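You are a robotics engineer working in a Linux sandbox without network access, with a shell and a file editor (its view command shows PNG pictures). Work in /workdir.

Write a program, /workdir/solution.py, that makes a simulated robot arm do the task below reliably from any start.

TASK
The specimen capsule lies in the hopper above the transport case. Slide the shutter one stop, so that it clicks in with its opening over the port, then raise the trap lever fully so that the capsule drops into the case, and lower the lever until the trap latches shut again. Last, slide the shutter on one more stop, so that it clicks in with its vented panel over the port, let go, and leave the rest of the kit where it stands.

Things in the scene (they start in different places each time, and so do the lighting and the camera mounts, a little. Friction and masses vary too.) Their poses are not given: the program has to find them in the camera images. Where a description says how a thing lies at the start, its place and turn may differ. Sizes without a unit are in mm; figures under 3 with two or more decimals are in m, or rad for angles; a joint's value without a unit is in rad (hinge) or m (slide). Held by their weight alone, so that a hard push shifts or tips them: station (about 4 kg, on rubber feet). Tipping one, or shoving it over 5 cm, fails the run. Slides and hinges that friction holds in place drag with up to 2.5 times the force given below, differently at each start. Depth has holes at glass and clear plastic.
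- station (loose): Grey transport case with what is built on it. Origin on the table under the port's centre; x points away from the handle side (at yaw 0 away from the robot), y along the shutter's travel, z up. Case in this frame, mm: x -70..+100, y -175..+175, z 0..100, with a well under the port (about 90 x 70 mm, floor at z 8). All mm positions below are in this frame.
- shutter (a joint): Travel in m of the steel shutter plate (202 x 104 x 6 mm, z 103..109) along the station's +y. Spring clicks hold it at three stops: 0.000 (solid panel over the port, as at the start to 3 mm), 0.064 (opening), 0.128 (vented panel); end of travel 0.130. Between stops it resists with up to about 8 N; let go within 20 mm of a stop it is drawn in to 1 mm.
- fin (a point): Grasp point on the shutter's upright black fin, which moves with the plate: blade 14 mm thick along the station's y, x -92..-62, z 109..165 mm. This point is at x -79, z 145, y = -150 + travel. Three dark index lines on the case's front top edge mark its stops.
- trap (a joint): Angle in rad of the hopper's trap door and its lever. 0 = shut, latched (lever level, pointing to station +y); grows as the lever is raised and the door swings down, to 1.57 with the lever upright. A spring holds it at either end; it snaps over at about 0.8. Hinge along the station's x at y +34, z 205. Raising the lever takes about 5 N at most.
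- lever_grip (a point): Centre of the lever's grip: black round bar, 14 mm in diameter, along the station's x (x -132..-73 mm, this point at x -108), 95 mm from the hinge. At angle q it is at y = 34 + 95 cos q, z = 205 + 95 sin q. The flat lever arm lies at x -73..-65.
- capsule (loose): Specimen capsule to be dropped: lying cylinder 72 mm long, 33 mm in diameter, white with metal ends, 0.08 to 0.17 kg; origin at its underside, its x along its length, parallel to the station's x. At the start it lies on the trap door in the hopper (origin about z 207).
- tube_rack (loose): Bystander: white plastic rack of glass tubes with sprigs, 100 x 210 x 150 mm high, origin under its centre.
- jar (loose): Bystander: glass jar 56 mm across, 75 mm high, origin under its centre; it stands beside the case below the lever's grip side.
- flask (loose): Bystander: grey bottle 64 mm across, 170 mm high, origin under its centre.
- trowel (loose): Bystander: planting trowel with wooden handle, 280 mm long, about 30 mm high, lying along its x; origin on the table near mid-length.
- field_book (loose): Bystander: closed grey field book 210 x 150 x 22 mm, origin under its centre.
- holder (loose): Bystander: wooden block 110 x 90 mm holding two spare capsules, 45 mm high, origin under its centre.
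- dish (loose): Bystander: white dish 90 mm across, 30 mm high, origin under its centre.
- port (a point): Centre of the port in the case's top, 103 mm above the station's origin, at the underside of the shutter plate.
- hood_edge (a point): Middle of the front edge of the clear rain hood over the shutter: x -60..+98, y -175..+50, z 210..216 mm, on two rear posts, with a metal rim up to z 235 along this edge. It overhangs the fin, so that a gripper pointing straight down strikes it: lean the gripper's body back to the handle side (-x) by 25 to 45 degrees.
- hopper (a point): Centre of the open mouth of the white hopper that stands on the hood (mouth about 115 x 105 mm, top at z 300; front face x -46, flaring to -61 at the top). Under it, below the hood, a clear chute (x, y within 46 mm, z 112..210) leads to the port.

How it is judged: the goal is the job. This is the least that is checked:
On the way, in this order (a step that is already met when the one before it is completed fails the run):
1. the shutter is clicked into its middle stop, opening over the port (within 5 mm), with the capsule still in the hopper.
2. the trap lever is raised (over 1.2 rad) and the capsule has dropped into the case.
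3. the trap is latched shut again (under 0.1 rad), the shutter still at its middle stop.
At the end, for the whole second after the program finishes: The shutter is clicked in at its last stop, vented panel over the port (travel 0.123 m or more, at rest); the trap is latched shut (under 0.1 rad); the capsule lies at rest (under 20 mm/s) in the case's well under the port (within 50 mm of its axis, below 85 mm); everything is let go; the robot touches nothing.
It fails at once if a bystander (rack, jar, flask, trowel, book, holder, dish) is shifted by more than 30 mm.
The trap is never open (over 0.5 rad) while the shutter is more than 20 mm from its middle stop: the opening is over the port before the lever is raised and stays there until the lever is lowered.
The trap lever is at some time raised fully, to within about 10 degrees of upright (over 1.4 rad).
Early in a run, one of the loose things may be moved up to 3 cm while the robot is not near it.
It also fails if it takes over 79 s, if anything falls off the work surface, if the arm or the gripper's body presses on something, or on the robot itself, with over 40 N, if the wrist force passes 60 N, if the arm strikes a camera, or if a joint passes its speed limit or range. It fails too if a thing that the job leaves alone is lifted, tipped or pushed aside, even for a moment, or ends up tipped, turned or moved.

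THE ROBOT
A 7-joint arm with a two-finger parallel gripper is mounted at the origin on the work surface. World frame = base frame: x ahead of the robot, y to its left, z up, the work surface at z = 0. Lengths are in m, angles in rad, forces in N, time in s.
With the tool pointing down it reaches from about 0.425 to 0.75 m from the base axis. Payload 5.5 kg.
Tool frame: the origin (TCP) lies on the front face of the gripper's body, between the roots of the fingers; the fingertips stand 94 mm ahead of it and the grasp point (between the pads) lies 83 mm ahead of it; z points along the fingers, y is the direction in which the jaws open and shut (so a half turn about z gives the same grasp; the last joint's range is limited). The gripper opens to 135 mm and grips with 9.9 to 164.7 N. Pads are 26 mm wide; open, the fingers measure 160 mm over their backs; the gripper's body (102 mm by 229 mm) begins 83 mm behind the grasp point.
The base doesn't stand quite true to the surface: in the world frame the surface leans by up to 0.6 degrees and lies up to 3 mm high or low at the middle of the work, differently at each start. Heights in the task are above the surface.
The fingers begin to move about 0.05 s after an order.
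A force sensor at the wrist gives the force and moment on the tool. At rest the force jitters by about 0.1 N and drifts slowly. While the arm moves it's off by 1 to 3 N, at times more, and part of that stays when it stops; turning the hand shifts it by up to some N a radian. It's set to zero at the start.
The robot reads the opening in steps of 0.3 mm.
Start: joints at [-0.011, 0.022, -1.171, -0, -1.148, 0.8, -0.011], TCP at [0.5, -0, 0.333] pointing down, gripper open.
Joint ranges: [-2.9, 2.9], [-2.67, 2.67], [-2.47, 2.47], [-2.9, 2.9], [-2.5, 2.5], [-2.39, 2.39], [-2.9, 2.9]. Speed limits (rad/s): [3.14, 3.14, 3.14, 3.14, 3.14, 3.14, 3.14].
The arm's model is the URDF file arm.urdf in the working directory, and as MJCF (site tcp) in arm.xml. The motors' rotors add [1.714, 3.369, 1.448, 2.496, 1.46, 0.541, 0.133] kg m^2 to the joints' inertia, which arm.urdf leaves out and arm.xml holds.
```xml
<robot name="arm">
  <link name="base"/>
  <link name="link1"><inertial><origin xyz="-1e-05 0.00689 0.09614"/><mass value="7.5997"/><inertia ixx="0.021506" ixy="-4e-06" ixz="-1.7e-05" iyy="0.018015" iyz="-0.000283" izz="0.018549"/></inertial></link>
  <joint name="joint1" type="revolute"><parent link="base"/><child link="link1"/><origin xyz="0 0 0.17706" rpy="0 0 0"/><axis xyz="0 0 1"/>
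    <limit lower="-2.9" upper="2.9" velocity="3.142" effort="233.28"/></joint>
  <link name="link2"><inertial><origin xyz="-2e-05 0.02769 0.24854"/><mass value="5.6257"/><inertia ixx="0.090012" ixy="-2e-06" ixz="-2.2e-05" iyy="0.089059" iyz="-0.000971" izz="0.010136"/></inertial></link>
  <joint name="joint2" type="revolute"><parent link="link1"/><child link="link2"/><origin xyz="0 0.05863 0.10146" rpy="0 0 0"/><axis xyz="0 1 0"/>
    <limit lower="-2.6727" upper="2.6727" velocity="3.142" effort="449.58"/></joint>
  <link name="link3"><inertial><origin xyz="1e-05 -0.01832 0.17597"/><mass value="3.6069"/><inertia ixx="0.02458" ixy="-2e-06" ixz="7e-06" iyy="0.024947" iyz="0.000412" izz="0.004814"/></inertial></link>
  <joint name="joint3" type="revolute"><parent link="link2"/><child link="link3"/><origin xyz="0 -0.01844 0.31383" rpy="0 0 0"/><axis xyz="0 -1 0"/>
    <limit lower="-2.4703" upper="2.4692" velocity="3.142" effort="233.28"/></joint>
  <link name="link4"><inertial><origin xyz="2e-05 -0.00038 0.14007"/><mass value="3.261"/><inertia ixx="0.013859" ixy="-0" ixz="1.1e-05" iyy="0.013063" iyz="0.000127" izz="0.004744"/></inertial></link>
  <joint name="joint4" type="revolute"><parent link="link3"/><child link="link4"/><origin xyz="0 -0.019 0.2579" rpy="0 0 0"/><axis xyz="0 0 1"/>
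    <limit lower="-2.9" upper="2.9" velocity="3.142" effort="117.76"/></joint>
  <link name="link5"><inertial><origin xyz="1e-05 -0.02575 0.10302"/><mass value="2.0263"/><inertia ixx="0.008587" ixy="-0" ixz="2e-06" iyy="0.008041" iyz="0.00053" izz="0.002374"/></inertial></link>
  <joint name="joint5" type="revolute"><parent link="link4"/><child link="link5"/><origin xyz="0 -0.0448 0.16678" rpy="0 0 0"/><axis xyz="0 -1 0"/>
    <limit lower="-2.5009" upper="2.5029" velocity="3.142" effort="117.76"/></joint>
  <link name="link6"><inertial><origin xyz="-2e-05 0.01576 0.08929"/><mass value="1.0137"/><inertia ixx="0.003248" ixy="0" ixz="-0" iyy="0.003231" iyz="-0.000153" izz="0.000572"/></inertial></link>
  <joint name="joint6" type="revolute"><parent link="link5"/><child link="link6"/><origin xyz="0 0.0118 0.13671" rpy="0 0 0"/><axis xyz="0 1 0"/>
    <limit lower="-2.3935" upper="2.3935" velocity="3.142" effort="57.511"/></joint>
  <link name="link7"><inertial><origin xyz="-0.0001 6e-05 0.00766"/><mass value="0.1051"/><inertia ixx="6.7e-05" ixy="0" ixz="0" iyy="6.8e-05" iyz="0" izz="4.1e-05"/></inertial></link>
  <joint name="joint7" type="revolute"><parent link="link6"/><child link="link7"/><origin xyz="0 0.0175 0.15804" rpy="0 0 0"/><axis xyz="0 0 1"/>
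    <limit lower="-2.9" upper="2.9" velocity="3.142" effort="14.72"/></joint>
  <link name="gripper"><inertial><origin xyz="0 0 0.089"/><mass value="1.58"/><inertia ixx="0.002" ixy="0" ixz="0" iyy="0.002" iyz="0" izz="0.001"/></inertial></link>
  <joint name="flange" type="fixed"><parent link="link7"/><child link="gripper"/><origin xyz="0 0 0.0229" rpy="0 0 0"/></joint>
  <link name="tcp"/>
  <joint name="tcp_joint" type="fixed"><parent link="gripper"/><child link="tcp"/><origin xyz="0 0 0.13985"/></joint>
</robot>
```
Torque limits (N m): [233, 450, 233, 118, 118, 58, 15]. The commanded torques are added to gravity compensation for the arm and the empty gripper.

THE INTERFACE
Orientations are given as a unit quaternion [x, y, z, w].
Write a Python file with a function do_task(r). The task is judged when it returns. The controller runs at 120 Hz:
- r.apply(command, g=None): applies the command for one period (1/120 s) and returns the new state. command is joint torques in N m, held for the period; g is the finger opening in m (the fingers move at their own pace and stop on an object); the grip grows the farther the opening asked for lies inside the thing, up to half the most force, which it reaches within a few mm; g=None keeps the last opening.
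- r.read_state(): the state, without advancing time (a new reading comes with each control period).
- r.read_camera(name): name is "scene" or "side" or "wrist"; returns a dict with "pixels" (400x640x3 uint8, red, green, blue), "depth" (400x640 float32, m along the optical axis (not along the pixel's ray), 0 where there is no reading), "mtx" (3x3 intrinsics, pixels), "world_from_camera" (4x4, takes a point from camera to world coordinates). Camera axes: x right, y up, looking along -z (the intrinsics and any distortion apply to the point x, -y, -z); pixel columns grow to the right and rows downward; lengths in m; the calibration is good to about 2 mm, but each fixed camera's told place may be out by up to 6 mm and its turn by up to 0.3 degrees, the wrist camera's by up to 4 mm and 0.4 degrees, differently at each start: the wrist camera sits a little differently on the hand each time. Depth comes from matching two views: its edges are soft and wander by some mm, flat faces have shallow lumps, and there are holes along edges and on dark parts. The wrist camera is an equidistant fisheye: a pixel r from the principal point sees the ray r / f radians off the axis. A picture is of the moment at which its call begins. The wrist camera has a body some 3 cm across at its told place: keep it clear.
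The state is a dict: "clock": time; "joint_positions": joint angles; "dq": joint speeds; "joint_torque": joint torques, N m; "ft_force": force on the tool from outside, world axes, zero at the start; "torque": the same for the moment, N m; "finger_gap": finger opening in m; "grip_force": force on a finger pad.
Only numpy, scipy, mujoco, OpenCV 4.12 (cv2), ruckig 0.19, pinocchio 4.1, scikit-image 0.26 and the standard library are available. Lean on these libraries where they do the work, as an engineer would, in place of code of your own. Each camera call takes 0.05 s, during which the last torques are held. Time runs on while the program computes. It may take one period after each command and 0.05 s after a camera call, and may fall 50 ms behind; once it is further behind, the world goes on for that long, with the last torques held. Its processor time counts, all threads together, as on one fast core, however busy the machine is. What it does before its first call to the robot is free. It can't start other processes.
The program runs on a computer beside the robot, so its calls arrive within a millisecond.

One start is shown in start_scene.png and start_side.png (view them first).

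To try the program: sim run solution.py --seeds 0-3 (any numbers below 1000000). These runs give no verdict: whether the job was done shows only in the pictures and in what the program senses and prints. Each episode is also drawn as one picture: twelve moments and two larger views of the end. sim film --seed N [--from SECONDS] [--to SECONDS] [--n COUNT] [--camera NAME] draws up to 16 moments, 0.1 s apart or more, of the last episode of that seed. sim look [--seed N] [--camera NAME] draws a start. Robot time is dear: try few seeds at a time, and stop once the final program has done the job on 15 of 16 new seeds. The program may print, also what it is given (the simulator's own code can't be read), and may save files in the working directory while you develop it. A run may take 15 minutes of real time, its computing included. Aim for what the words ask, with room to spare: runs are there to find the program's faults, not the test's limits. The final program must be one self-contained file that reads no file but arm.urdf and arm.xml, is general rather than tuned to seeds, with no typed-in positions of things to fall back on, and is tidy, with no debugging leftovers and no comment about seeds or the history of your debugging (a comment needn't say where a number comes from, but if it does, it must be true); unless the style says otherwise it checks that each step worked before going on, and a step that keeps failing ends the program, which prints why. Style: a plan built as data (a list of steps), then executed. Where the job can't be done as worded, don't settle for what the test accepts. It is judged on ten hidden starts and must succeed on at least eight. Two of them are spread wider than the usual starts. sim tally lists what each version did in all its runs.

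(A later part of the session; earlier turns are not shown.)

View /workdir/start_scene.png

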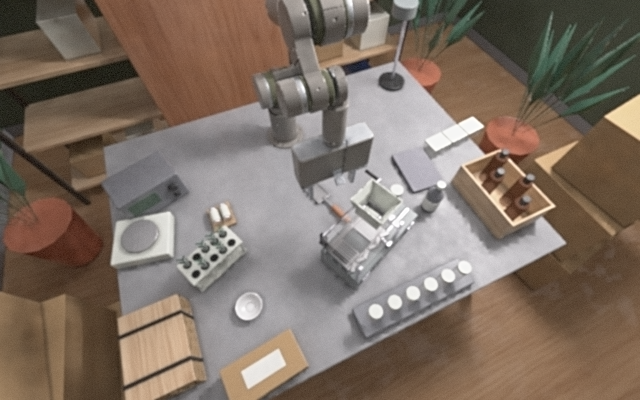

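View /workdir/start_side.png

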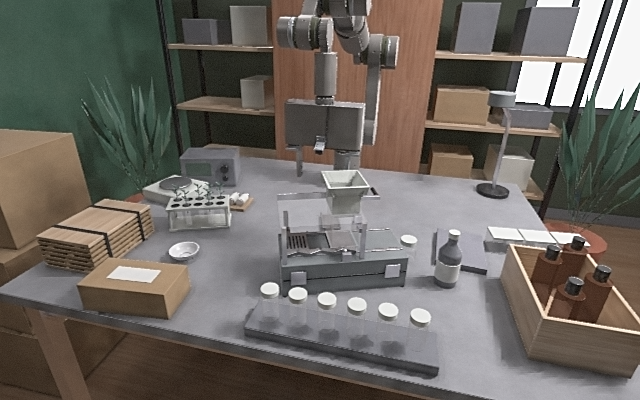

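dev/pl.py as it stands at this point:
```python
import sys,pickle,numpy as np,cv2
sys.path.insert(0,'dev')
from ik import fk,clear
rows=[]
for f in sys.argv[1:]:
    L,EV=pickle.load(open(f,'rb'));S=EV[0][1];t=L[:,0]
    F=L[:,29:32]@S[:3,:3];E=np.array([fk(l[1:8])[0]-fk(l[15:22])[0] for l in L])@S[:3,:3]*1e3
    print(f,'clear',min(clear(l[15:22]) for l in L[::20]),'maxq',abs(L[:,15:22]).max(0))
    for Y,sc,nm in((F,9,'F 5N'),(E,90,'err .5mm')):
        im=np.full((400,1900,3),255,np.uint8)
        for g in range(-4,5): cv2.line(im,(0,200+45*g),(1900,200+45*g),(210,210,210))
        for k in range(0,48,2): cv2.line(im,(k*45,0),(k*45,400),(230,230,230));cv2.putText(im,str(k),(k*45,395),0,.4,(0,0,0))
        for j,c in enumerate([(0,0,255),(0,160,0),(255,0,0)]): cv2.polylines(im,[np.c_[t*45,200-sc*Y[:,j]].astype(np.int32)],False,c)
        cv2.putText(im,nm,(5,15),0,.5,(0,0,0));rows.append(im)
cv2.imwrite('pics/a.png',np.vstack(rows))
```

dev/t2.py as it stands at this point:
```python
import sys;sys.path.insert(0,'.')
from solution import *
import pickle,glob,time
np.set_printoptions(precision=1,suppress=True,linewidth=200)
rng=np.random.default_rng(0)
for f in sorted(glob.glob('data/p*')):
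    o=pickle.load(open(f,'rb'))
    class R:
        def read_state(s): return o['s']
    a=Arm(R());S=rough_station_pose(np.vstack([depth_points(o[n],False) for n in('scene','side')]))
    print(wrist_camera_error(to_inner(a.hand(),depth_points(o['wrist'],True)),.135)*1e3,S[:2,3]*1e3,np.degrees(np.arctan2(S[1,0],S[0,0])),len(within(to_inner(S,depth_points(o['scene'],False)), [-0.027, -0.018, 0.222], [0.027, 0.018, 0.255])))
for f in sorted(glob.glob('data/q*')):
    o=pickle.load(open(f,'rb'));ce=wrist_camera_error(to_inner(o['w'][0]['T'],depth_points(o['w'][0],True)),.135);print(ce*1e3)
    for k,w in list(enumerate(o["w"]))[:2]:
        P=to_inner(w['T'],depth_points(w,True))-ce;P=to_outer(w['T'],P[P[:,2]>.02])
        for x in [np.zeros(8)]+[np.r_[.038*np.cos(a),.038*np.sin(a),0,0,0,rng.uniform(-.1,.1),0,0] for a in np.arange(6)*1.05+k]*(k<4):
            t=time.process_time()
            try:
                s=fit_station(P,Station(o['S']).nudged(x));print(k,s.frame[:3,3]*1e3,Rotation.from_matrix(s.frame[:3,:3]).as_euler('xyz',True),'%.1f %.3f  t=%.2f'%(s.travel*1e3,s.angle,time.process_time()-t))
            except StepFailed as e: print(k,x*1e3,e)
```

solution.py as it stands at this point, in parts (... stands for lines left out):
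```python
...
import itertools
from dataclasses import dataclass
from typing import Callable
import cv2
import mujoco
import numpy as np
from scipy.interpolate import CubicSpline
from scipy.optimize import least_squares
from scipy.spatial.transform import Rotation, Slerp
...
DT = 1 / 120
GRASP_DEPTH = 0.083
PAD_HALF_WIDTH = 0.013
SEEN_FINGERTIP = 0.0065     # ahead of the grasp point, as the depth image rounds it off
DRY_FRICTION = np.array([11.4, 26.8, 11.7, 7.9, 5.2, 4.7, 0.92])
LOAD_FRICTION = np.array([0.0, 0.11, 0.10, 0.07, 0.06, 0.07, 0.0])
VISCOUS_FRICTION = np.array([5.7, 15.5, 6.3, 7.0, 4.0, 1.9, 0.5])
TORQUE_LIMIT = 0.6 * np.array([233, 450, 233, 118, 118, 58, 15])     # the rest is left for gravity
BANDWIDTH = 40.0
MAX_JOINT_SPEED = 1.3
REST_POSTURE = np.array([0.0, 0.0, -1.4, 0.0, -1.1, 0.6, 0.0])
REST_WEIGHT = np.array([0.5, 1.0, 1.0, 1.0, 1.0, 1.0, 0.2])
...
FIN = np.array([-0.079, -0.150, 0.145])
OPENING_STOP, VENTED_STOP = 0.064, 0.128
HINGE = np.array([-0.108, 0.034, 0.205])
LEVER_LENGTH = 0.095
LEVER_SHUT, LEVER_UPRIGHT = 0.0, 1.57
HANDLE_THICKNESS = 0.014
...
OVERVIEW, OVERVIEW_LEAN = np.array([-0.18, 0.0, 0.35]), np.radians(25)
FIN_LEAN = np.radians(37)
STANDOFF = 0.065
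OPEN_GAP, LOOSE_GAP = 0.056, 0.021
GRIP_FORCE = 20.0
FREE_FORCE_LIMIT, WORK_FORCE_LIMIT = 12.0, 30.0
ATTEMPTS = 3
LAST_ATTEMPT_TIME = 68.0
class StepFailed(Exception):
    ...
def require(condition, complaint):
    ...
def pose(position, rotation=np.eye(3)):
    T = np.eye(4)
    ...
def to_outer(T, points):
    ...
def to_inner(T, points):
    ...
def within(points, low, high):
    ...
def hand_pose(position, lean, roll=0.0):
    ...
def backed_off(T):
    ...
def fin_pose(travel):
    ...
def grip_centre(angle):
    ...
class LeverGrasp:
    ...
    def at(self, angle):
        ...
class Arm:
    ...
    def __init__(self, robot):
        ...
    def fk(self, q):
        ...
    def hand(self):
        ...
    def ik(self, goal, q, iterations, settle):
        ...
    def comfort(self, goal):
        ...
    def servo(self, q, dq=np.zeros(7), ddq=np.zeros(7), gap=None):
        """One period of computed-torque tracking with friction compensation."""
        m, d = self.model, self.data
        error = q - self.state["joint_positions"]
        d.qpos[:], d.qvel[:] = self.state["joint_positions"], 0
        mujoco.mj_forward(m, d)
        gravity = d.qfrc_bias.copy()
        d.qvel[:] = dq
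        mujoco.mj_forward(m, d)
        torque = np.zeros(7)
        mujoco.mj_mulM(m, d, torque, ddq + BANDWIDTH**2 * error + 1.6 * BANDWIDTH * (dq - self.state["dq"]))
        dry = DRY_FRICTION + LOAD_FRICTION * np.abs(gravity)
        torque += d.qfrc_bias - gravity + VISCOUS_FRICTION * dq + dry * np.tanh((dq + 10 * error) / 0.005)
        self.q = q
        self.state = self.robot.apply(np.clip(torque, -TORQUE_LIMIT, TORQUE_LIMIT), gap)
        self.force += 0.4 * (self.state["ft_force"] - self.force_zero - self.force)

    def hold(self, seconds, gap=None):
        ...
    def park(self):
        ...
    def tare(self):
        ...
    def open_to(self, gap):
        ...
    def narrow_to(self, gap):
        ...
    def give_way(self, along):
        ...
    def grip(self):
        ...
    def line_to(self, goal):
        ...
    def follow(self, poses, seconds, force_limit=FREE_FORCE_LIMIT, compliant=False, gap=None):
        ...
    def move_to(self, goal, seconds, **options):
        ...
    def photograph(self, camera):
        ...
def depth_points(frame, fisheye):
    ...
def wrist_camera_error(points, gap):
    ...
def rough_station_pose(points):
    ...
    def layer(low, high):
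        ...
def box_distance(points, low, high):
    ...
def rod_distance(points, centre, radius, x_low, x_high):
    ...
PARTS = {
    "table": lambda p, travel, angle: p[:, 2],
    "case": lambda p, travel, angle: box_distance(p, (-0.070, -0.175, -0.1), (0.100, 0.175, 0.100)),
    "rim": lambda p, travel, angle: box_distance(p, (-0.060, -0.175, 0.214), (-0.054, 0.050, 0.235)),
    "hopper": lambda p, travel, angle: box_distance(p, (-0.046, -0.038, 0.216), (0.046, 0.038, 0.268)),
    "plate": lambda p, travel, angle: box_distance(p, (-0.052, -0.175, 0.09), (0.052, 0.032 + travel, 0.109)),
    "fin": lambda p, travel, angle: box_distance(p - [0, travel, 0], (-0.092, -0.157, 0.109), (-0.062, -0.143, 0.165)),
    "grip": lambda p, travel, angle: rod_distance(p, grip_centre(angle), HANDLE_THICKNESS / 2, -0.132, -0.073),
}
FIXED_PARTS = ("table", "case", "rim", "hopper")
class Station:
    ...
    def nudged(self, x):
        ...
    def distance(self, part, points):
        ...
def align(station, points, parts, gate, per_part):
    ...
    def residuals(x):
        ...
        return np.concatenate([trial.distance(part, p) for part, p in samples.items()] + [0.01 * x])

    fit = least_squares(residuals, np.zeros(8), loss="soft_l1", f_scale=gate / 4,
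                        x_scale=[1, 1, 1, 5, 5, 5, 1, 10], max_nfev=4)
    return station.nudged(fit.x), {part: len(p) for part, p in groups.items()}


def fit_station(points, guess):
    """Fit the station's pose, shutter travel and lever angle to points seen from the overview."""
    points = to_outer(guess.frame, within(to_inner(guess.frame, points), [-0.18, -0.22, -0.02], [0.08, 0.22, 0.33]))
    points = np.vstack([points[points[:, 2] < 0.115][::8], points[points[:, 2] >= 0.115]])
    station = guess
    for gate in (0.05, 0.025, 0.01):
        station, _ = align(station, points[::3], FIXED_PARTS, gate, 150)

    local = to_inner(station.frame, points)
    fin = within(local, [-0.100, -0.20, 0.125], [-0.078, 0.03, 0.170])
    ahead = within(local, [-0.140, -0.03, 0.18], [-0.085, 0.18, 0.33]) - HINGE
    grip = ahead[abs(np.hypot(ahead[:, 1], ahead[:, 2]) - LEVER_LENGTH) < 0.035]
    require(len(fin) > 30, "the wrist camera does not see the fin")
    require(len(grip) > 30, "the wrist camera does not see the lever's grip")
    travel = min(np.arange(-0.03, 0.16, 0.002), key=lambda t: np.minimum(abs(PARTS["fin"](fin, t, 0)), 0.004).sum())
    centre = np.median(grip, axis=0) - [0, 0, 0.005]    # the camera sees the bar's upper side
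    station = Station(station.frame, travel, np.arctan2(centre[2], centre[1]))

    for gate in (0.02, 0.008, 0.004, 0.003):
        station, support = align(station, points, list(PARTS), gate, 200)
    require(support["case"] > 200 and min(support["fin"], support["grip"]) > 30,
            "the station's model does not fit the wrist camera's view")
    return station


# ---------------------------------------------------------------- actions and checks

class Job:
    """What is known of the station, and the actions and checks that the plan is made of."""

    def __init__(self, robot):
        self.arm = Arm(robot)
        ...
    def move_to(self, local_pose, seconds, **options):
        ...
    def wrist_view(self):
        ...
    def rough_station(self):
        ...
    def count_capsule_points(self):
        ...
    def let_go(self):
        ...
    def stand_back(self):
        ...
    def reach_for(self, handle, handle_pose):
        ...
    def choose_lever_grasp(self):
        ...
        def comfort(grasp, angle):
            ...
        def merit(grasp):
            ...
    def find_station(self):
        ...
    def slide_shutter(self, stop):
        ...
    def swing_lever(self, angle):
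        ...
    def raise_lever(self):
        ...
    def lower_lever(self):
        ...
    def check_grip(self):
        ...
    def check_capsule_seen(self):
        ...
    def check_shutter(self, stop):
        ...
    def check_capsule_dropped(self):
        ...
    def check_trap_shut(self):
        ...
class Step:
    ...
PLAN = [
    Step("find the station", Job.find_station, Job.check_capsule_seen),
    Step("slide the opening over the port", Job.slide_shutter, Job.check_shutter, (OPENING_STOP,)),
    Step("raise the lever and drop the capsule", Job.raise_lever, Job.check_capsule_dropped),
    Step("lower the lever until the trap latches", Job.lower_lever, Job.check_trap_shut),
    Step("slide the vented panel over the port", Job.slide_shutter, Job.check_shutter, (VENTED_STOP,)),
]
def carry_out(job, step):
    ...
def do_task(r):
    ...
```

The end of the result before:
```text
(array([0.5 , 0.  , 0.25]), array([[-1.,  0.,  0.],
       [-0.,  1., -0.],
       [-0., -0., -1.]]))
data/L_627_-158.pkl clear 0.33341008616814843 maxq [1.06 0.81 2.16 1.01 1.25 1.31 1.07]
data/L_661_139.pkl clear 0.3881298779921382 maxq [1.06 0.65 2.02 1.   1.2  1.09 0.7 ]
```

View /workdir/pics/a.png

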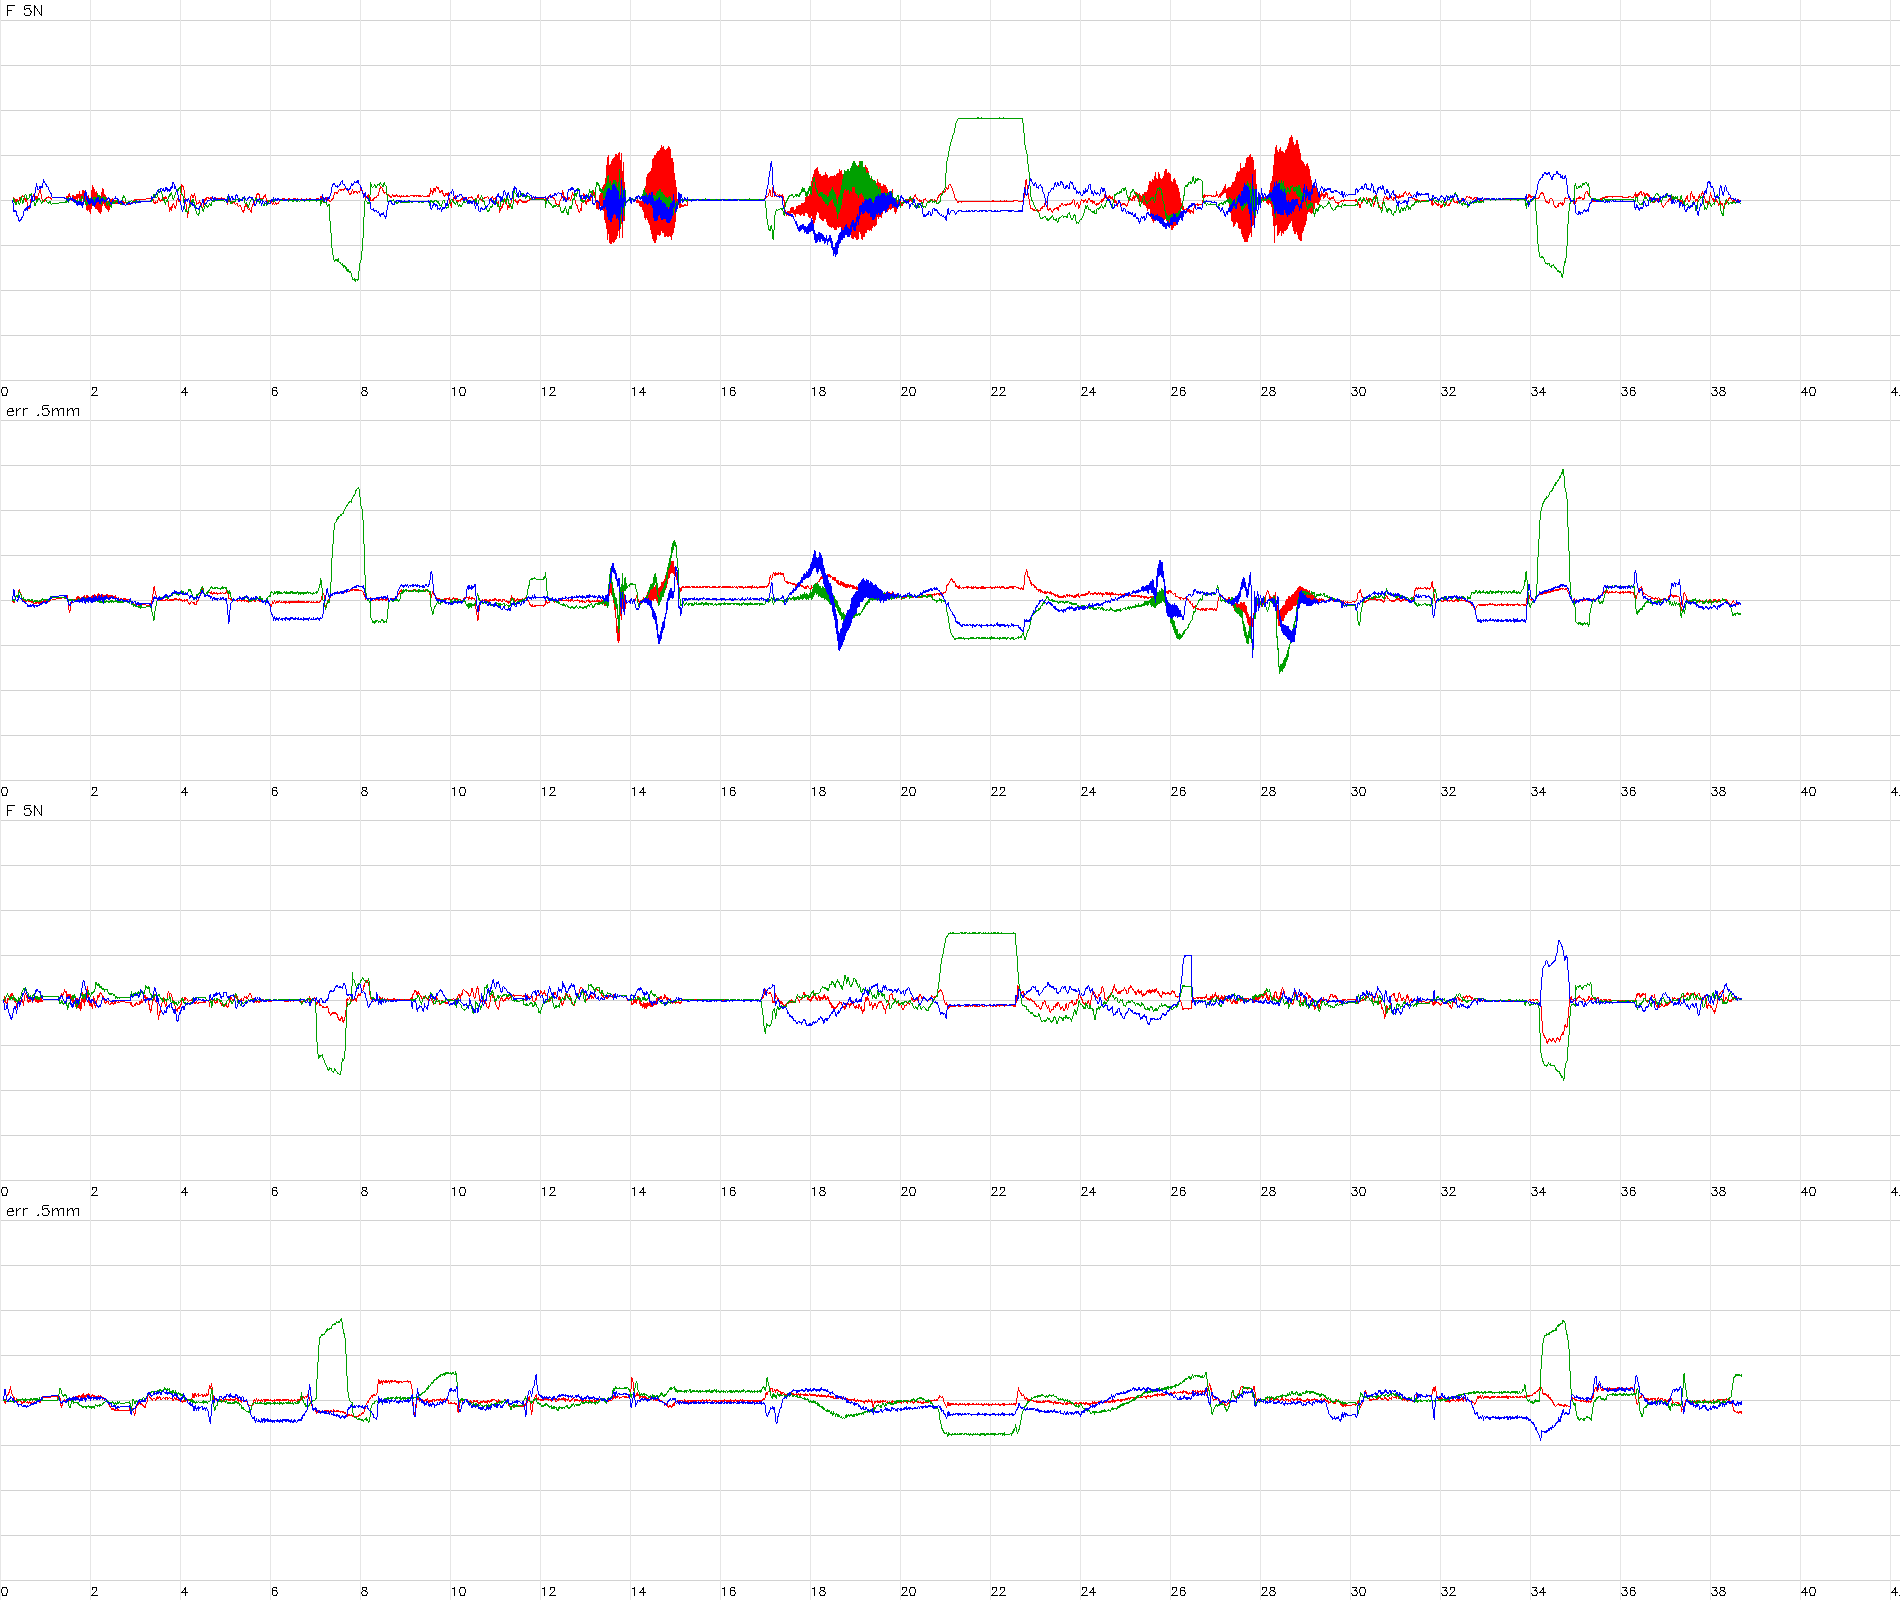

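```bash
cd /workdir; cat > dev/osc.py <<'E'
import pickle,numpy as np,mujoco
np.set_printoptions(precision=3,suppress=True,linewidth=200)
L,EV=pickle.load(open('data/L_627_-158.pkl','rb'))
i=np.searchsorted(L[:,0],14.6)
for l in L[i:i+14]: print(l[0].round(3),l[22:29]-l[8:15],(l[1:8]-l[15:22])*1e3)
print(L[i,8:15])
m=mujoco.MjModel.from_xml_path('arm.xml');d=mujoco.MjData(m);d.qpos[:]=L[i,1:8];mujoco.mj_forward(m,d);M=np.zeros((7,7));mujoco.mj_fullM(m,d,M);print(M,np.linalg.eigvals(M/m.dof_armature[:,None]))
E
python dev/osc.py
```

```text
14.6 [ 0.08  -0.337  0.397 -0.043  0.047 -0.006  0.002] [ 0.051  1.712  1.725 -0.057 -0.23   0.431 -0.028]
14.608 [-0.09   0.33  -0.373  0.052 -0.051  0.007 -0.001] [ 0.04   1.855  1.332 -0.498 -0.273  0.215  0.015]
14.617 [ 0.08  -0.334  0.388 -0.045  0.045 -0.006  0.002] [ 0.059  1.652  1.372 -0.09  -0.208  0.437 -0.011]
14.625 [-0.09   0.325 -0.379  0.051 -0.05   0.007 -0.002] [ 0.067  1.815  1.04  -0.52  -0.209  0.221  0.005]
14.633 [ 0.08  -0.333  0.377 -0.043  0.047 -0.009  0.002] [ 0.041  1.608  1.186 -0.151 -0.161  0.406 -0.013]
14.642 [-0.091  0.319 -0.39   0.05  -0.05   0.009  0.   ] [ 0.047  1.778  0.898 -0.574 -0.215  0.2   -0.008]
14.65 [ 0.082 -0.333  0.371 -0.043  0.048 -0.011 -0.   ] [ 0.042  1.599  1.14  -0.183 -0.16   0.412 -0.011]
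14.658 [-0.092  0.317 -0.397  0.049 -0.048  0.011 -0.002] [ 0.058  1.783  0.917 -0.594 -0.197  0.195 -0.01 ]
14.667 [ 0.081 -0.336  0.366 -0.041  0.05  -0.012  0.001] [ 0.086  1.62   1.2   -0.201 -0.17   0.389 -0.022]
14.675 [-0.091  0.317 -0.404  0.049 -0.049  0.01  -0.002] [ 0.088  1.815  1.025 -0.626 -0.215  0.182 -0.001]
14.683 [ 0.079 -0.336  0.368 -0.044  0.05  -0.015  0.003] [ 0.081  1.671  1.318 -0.236 -0.186  0.398 -0.048]
14.692 [-0.092  0.318 -0.406  0.05  -0.048  0.014 -0.001] [ 0.11   1.874  1.137 -0.657 -0.216  0.21  -0.024]
14.7 [ 0.078 -0.336  0.37  -0.043  0.052 -0.014  0.001] [ 0.101  1.707  1.433 -0.281 -0.196  0.433 -0.028]
14.708 [-0.09   0.316 -0.405  0.052 -0.049  0.013 -0.003] [ 0.085  1.91   1.27  -0.732 -0.244  0.211  0.001]
[-0.081 -0.127 -0.316  0.042 -0.083 -0.281  0.06 ]
[[ 5.771 -0.05   0.065  0.399  0.204  0.006 -0.001]
 [-0.05   8.371 -2.603  0.468 -0.07  -0.113 -0.001]
 [ 0.065 -2.603  3.233 -0.306  0.236 -0.033  0.001]
 [ 0.399  0.468 -0.306  2.758 -0.01  -0.004 -0.001]
 [ 0.204 -0.07   0.236 -0.01   1.719 -0.155 -0.   ]
 [ 0.006 -0.113 -0.033 -0.004 -0.155  0.672  0.   ]
 [-0.001 -0.001  0.001 -0.001 -0.     0.     0.134]] [3.393 3.576 1.443 1.121 1.063 1.016 1.008]
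```

```bash
cd /workdir; cat > dev/ed2.py <<'E'
exec(open('dev/ed.py').read().split('rep("SEEN')[0])
between("        torque = np.zeros(7)\n","        dry =",'''        inertia = np.zeros((7, 7))
        mujoco.mj_fullM(m, d, inertia)
        # Feedback scaled by the links' whole inertia makes the motors chatter at full stretch.
        gain = 0.4 * inertia + 0.6 * np.diag(m.dof_armature)
        torque = inertia @ ddq + gain @ (BANDWIDTH**2 * error + 1.5 * BANDWIDTH * (dq - self.state["dq"]))
''')
between("def fit_station(","# ---------------------------------------------------------------- actions",'''def place_handles(frame, points):
    """First estimate of the shutter's travel and the lever's angle, given the station's pose."""
    local = to_inner(frame, points)
    fin = within(local, [-0.100, -0.20, 0.125], [-0.078, 0.03, 0.170])
    ahead = within(local, [-0.140, -0.03, 0.18], [-0.085, 0.18, 0.33]) - HINGE
    grip = ahead[abs(np.hypot(ahead[:, 1], ahead[:, 2]) - LEVER_LENGTH) < 0.035]
    require(len(fin) > 30, "the wrist camera does not see the fin")
    require(len(grip) > 30, "the wrist camera does not see the lever's grip")
    travel = min(np.arange(-0.03, 0.16, 0.002), key=lambda t: np.minimum(abs(PARTS["fin"](fin, t, 0)), 0.004).sum())
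    centre = np.median(grip, axis=0) - [0, 0, 0.005]    # the camera sees the bar's upper side
    return Station(frame, travel, np.arctan2(centre[2], centre[1]))


def fit_station(points, guess):
    """Fit the station's pose, shutter travel and lever angle to points seen from the overview."""
    points = to_outer(guess.frame, within(to_inner(guess.frame, points), [-0.18, -0.22, -0.02], [0.08, 0.22, 0.33]))
    points = np.vstack([points[points[:, 2] < 0.115][::8], points[points[:, 2] >= 0.115]])
    station = guess
    for gate in (0.05, 0.025, 0.01):
        station, _ = align(station, points[::3], FIXED_PARTS, gate, 150)
    for gate in (0.02, 0.008, 0.005, 0.004, 0.003):
        station, support = align(place_handles(station.frame, points), points, list(PARTS), gate, 200)
    require(support["case"] > 200 and min(support["fin"], support["grip"]) > 30,
            "the station's model does not fit the wrist camera's view")
    return station


''')
open('solution.py','w').write(s)
E
python dev/ed2.py; sed -i 's/np.arange(6)\*1.05+k/np.arange(12)*.52+k/' dev/t2.py; OMP_NUM_THREADS=1 OPENBLAS_NUM_THREADS=1 python dev/t2.py | tail -54; sim film --seed 2 --from 18 --to 20.6 --n 12 --camera side
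```

```text
[-1.9  0.9  0.7]
0 [ 626.9 -157.3   -1.1] [  0.5   0.2 -40.7] 0.3 -0.003  t=0.26
0 [ 626.8 -157.1   -1. ] [  0.5   0.2 -40.7] 0.2 -0.004  t=0.26
0 [ 627.  -157.1   -1. ] [  0.6   0.2 -40.7] 0.2 -0.005  t=0.24
0 [ 626.9 -157.2   -1.1] [  0.5   0.2 -40.7] 0.3 -0.004  t=0.26
0 [ 626.9 -157.3   -1. ] [  0.5   0.2 -40.7] 0.3 -0.004  t=0.27
0 [ 627.2 -157.1   -1. ] [  0.6   0.2 -40.7] 0.2 -0.005  t=0.24
0 [ 627.1 -157.2   -1. ] [  0.5   0.2 -40.7] 0.3 -0.004  t=0.26
0 [ 627.1 -156.9   -1. ] [  0.6   0.2 -40.6] 0.1 -0.006  t=0.26
0 [ 626.9 -157.2   -1. ] [  0.5   0.2 -40.7] 0.2 -0.004  t=0.26
0 [ 627.  -157.3   -1.1] [  0.5   0.2 -40.7] 0.2 -0.002  t=0.26
0 [ 626.9 -157.2   -1.1] [  0.5   0.2 -40.7] 0.3 -0.003  t=0.27
0 [ 627.  -157.3   -1. ] [  0.5   0.2 -40.7] 0.3 -0.003  t=0.24
0 [ 627. -157.   -1.] [  0.6   0.2 -40.7] 0.1 -0.005  t=0.25
1 [ 627.2 -157.1   -1.1] [  0.6   0.2 -40.7] 0.1 -0.004  t=0.27
1 [ 627.2 -157.3   -1. ] [  0.6   0.1 -40.7] 0.1 -0.002  t=0.26
1 [ 627.3 -157.1   -1.1] [  0.6   0.2 -40.6] -0.1 -0.002  t=0.26
1 [ 627.2 -157.    -1.1] [  0.6   0.2 -40.7] -0.1 -0.004  t=0.28
1 [ 627.2 -156.9   -1.1] [  0.6   0.2 -40.6] -0.1 -0.004  t=0.25
1 [ 627.2 -157.1   -1.1] [  0.6   0.2 -40.7] 0.0 -0.004  t=0.26
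1 [ 627.2 -157.1   -1.1] [  0.6   0.2 -40.7] 0.0 -0.003  t=0.26
1 [ 627.2 -157.3   -1.1] [  0.6   0.2 -40.7] 0.0 -0.002  t=0.27
1 [ 627.2 -157.1   -1. ] [  0.6   0.2 -40.7] 0.0 -0.004  t=0.26
1 [ 627.2 -157.2   -1. ] [  0.6   0.2 -40.7] 0.1 -0.004  t=0.26
1 [ 627.2 -157.1   -1. ] [  0.6   0.2 -40.7] -0.0 -0.004  t=0.25
1 [ 627.2 -157.3   -1.1] [  0.6   0.2 -40.7] 0.1 -0.002  t=0.24
1 [ 627.3 -157.3   -1. ] [  0.6   0.1 -40.7] -0.0 -0.003  t=0.24
[-0.8 -2.3 -0. ]
0 [661.2 139.6  -1.9] [-0.2  0.3  4.2] -0.6 0.004  t=0.25
0 [661.1 139.4  -1.9] [-0.2  0.4  4.3] -0.4 0.004  t=0.25
0 [661.2 139.3  -2. ] [-0.2  0.3  4.3] -0.4 0.006  t=0.26
0 [661.1 139.3  -2. ] [-0.2  0.4  4.2] -0.4 0.005  t=0.26
0 [661.  139.4  -2. ] [-0.2  0.4  4.3] -0.5 0.005  t=0.24
0 [661.1 139.3  -2. ] [-0.2  0.4  4.3] -0.4 0.005  t=0.26
0 [661.2 139.5  -2. ] [-0.2  0.3  4.2] -0.6 0.005  t=0.26
0 [661.  139.5  -1.9] [-0.2  0.4  4.2] -0.4 0.003  t=0.28
0 [661.1 139.6  -1.9] [-0.2  0.4  4.2] -0.5 0.003  t=0.27
0 [661.1 139.6  -1.9] [-0.2  0.4  4.2] -0.6 0.003  t=0.25
0 [661.2 139.5  -2. ] [-0.2  0.3  4.2] -0.6 0.004  t=0.25
0 [661.1 139.6  -2. ] [-0.2  0.4  4.3] -0.5 0.004  t=0.24
0 [661.2 139.4  -1.9] [-0.2  0.3  4.2] -0.4 0.004  t=0.24
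1 [661.  140.3  -1.8] [-0.2  0.4  4.4] -1.2 0.006  t=0.26
1 [661.1 140.3  -1.8] [-0.2  0.4  4.3] -1.1 0.006  t=0.26
1 [661.1 140.2  -1.8] [-0.3  0.4  4.3] -1.2 0.007  t=0.26
1 [660.9 140.4  -1.8] [-0.2  0.4  4.4] -1.2 0.005  t=0.25
1 [661.1 140.4  -1.8] [-0.2  0.4  4.3] -1.2 0.005  t=0.26
1 [661.  140.4  -1.9] [-0.2  0.4  4.3] -1.3 0.006  t=0.27
1 [661.  140.2  -1.8] [-0.2  0.4  4.3] -1.1 0.006  t=0.34
1 [661.  140.5  -1.7] [-0.2  0.4  4.3] -1.2 0.003  t=0.26
1 [661.  140.6  -1.8] [-0.1  0.4  4.4] -1.2 0.004  t=0.26
1 [661.  140.4  -1.7] [-0.2  0.4  4.3] -1.2 0.004  t=0.24
1 [661.  140.5  -1.9] [-0.2  0.4  4.3] -1.2 0.006  t=0.26
1 [661.  140.4  -1.9] [-0.2  0.4  4.4] -1.2 0.007  t=0.24
1 [660.9 140.3  -1.9] [-0.2  0.4  4.3] -1.1 0.006  t=0.24
picture: /workdir/pics/part_0_2.png
```

View /workdir/pics/part_0_2.png

```bash
cd /workdir; rm data/L_*; cat solution.py dev/tail.py > dev/traced.py; sim run dev/traced.py --seeds 2-5; python dev/pl.py $(ls data/L_* | head -2)
```

View /workdir/pics/a.png

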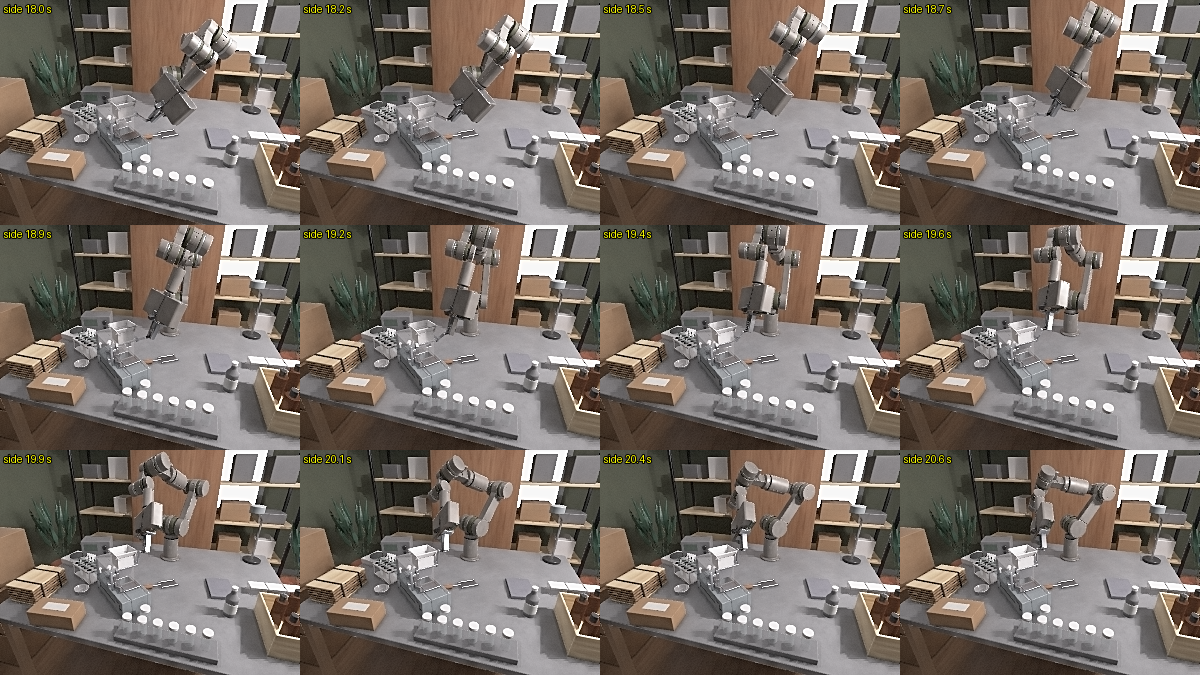

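```text
seed 2: ran (40.41 s, 0.88 s of it while the program computed)
  peaks (forces smoothed over 0.04 s; joint_speed as a share of its limit): {'wrist_N': 9.02, 'joint_speed': 0.36}
  printed:
       t=3.1 [ 627.4 -157.6   -1.8] [  0.62   0.15 -40.65] travel 0.9 angle -0.009
       count_capsule_points 105
      3.3 s  done: find the station
       follow [0. 0. 0.] peak 8.8 grip 0
       t=12.0 [ 627.7 -157.    -1.7] [  0.63   0.17 -40.72] travel 63.5 angle -0.005
     12.0 s  done: slide the opening over the port
       choose_lever_grasp [ 22. -35.   1.]
       grip [-0.3 -0.7  0.5] peak 4.8 gap 13.5
       count_capsule_points 0
     22.7 s  done: raise the lever and drop the capsule
       follow [-0.1  0.1  0.1] peak 4.1 grip 35
       t=30.2 [ 627.5 -157.2   -1.7] [  0.57   0.17 -40.71] travel 63.5 angle -0.004
     30.2 s  done: lower the lever until the trap latches
       follow [0. 0. 0.] peak 9.2 grip 0
       t=39.0 [ 627.4 -157.4   -1.8] [  0.53   0.17 -40.66] travel 127.5 angle -0.001
     39.0 s  done: slide the vented panel over the port
seed 3: ran (41.09 s, 1.0 s of it while the program computed)
  peaks (forces smoothed over 0.04 s; joint_speed as a share of its limit): {'wrist_N': 11.08, 'joint_speed': 0.34}
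  printed:
       t=2.9 [ 7.038e+02  1.660e+01 -2.000e-01] [-0.15 -0.7   7.27] travel 0.4 angle -0.002
       count_capsule_points 131
      3.1 s  done: find the station
       follow [0. 0. 0.] peak 9.6 grip 0
       t=11.8 [704.   16.9   0. ] [-0.09 -0.77  7.38] travel 64.1 angle -0.004
     11.8 s  done: slide the opening over the port
       choose_lever_grasp [ 22. -35.   1.]
       grip [-0.1  0.4 -0.1] peak 5.0 gap 13.5
       follow [0.3 0.3 0. ] peak 9.8 grip 35
       count_capsule_points 0
     22.9 s  done: raise the lever and drop the capsule
       follow [-0.3 -0.3 -0.2] peak 11.3 grip 35
       t=30.7 [ 7.039e+02  1.700e+01 -1.000e-01] [-0.08 -0.74  7.43] travel 63.7 angle -0.003
     30.7 s  done: lower the lever until the trap latches
       follow [0. 0. 0.] peak 9.2 grip 0
       t=39.6 [ 7.038e+02  1.700e+01 -1.000e-01] [-0.12 -0.72  7.38] travel 127.6 angle -0.001
     39.6 s  done: slide the vented panel over the port
seed 4: ran (42.35 s, 0.97 s of it while the program computed)
  peaks (forces smoothed over 0.04 s; joint_speed as a share of its limit): {'wrist_N': 9.49, 'joint_speed': 0.42}
  printed:
       t=3.0 [636.8 104.6   1.7] [-0.12  0.25 33.44] travel 0.2 angle 0.000
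       count_capsule_points 52
      3.2 s  done: find the station
       follow [0. 0. 0.] peak 10.0 grip 0
       t=11.9 [636.6 104.8   1.6] [-0.09  0.25 33.48] travel 63.5 angle -0.002
     11.9 s  done: slide the opening over the port
       choose_lever_grasp [ 22. -35.   1.]
       grip [ 0.3 -0.2  0.3] peak 4.7 gap 13.5
       follow [-0.1 -0.1  0.2] peak 4.4 grip 34
       count_capsule_points 0
     23.6 s  done: raise the lever and drop the capsule
       follow [ 0.  -0.4 -0.1] peak 6.8 grip 35
       t=32.1 [636.6 105.    1.6] [-0.06  0.22 33.55] travel 63.7 angle -0.004
     32.1 s  done: lower the lever until the trap latches
       follow [0. 0. 0.] peak 9.8 grip 0
       t=40.9 [636.7 105.1   1.7] [-0.11  0.2  33.49] travel 127.1 angle -0.003
     40.9 s  done: slide the vented panel over the port
seed 5: ran (42.0 s, 1.1 s of it while the program computed)
  peaks (forces smoothed over 0.04 s; joint_speed as a share of its limit): {'wrist_N': 7.8, 'joint_speed': 0.38}
  printed:
       t=2.9 [648.8  60.2  -1.8] [ 0.51 -0.06  3.1 ] travel -1.8 angle 0.005
       count_capsule_points 99
      3.1 s  done: find the station
       follow [0. 0. 0.] peak 8.5 grip 0
       t=11.9 [648.9  59.5  -1.7] [ 0.53 -0.07  3.  ] travel 63.7 angle 0.003
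     11.9 s  done: slide the opening over the port
       choose_lever_grasp [ 22. -35.   1.]
       grip [ 0.1 -0.7  0.4] peak 5.0 gap 13.5
       follow [0.1 0.7 0.8] peak 5.3 grip 34
       count_capsule_points 0
     23.4 s  done: raise the lever and drop the capsule
       follow [ 0.1 -0.3 -0.1] peak 5.4 grip 35
       t=31.7 [648.8  60.1  -1.6] [ 0.57 -0.05  3.02] travel 62.8 angle 0.001
     31.7 s  done: lower the lever until the trap latches
       follow [0. 0. 0.] peak 8.0 grip 0
       t=40.4 [648.8  60.2  -1.7] [ 0.58 -0.02  3.05] travel 126.7 angle 0.003
     40.4 s  done: slide the vented panel over the port
seed 2 drawn, picture: /workdir/pics/film_14_2.png
seed 3 drawn, picture: /workdir/pics/film_14_3.png
seed 4 drawn, picture: /workdir/pics/film_14_4.png
seed 5 drawn, picture: /workdir/pics/film_14_5.png
4 run
(array([0.5 , 0.  , 0.25]), array([[-1.,  0.,  0.],
       [-0.,  1., -0.],
       [-0., -0., -1.]]))
data/L_627_-158.pkl clear 0.3332855490142602 maxq [1.06 0.81 2.16 1.01 1.25 1.31 1.07]
data/L_637_105.pkl clear 0.347016317887949 maxq [1.18 0.64 1.96 0.91 1.28 1.11 1.24]
```

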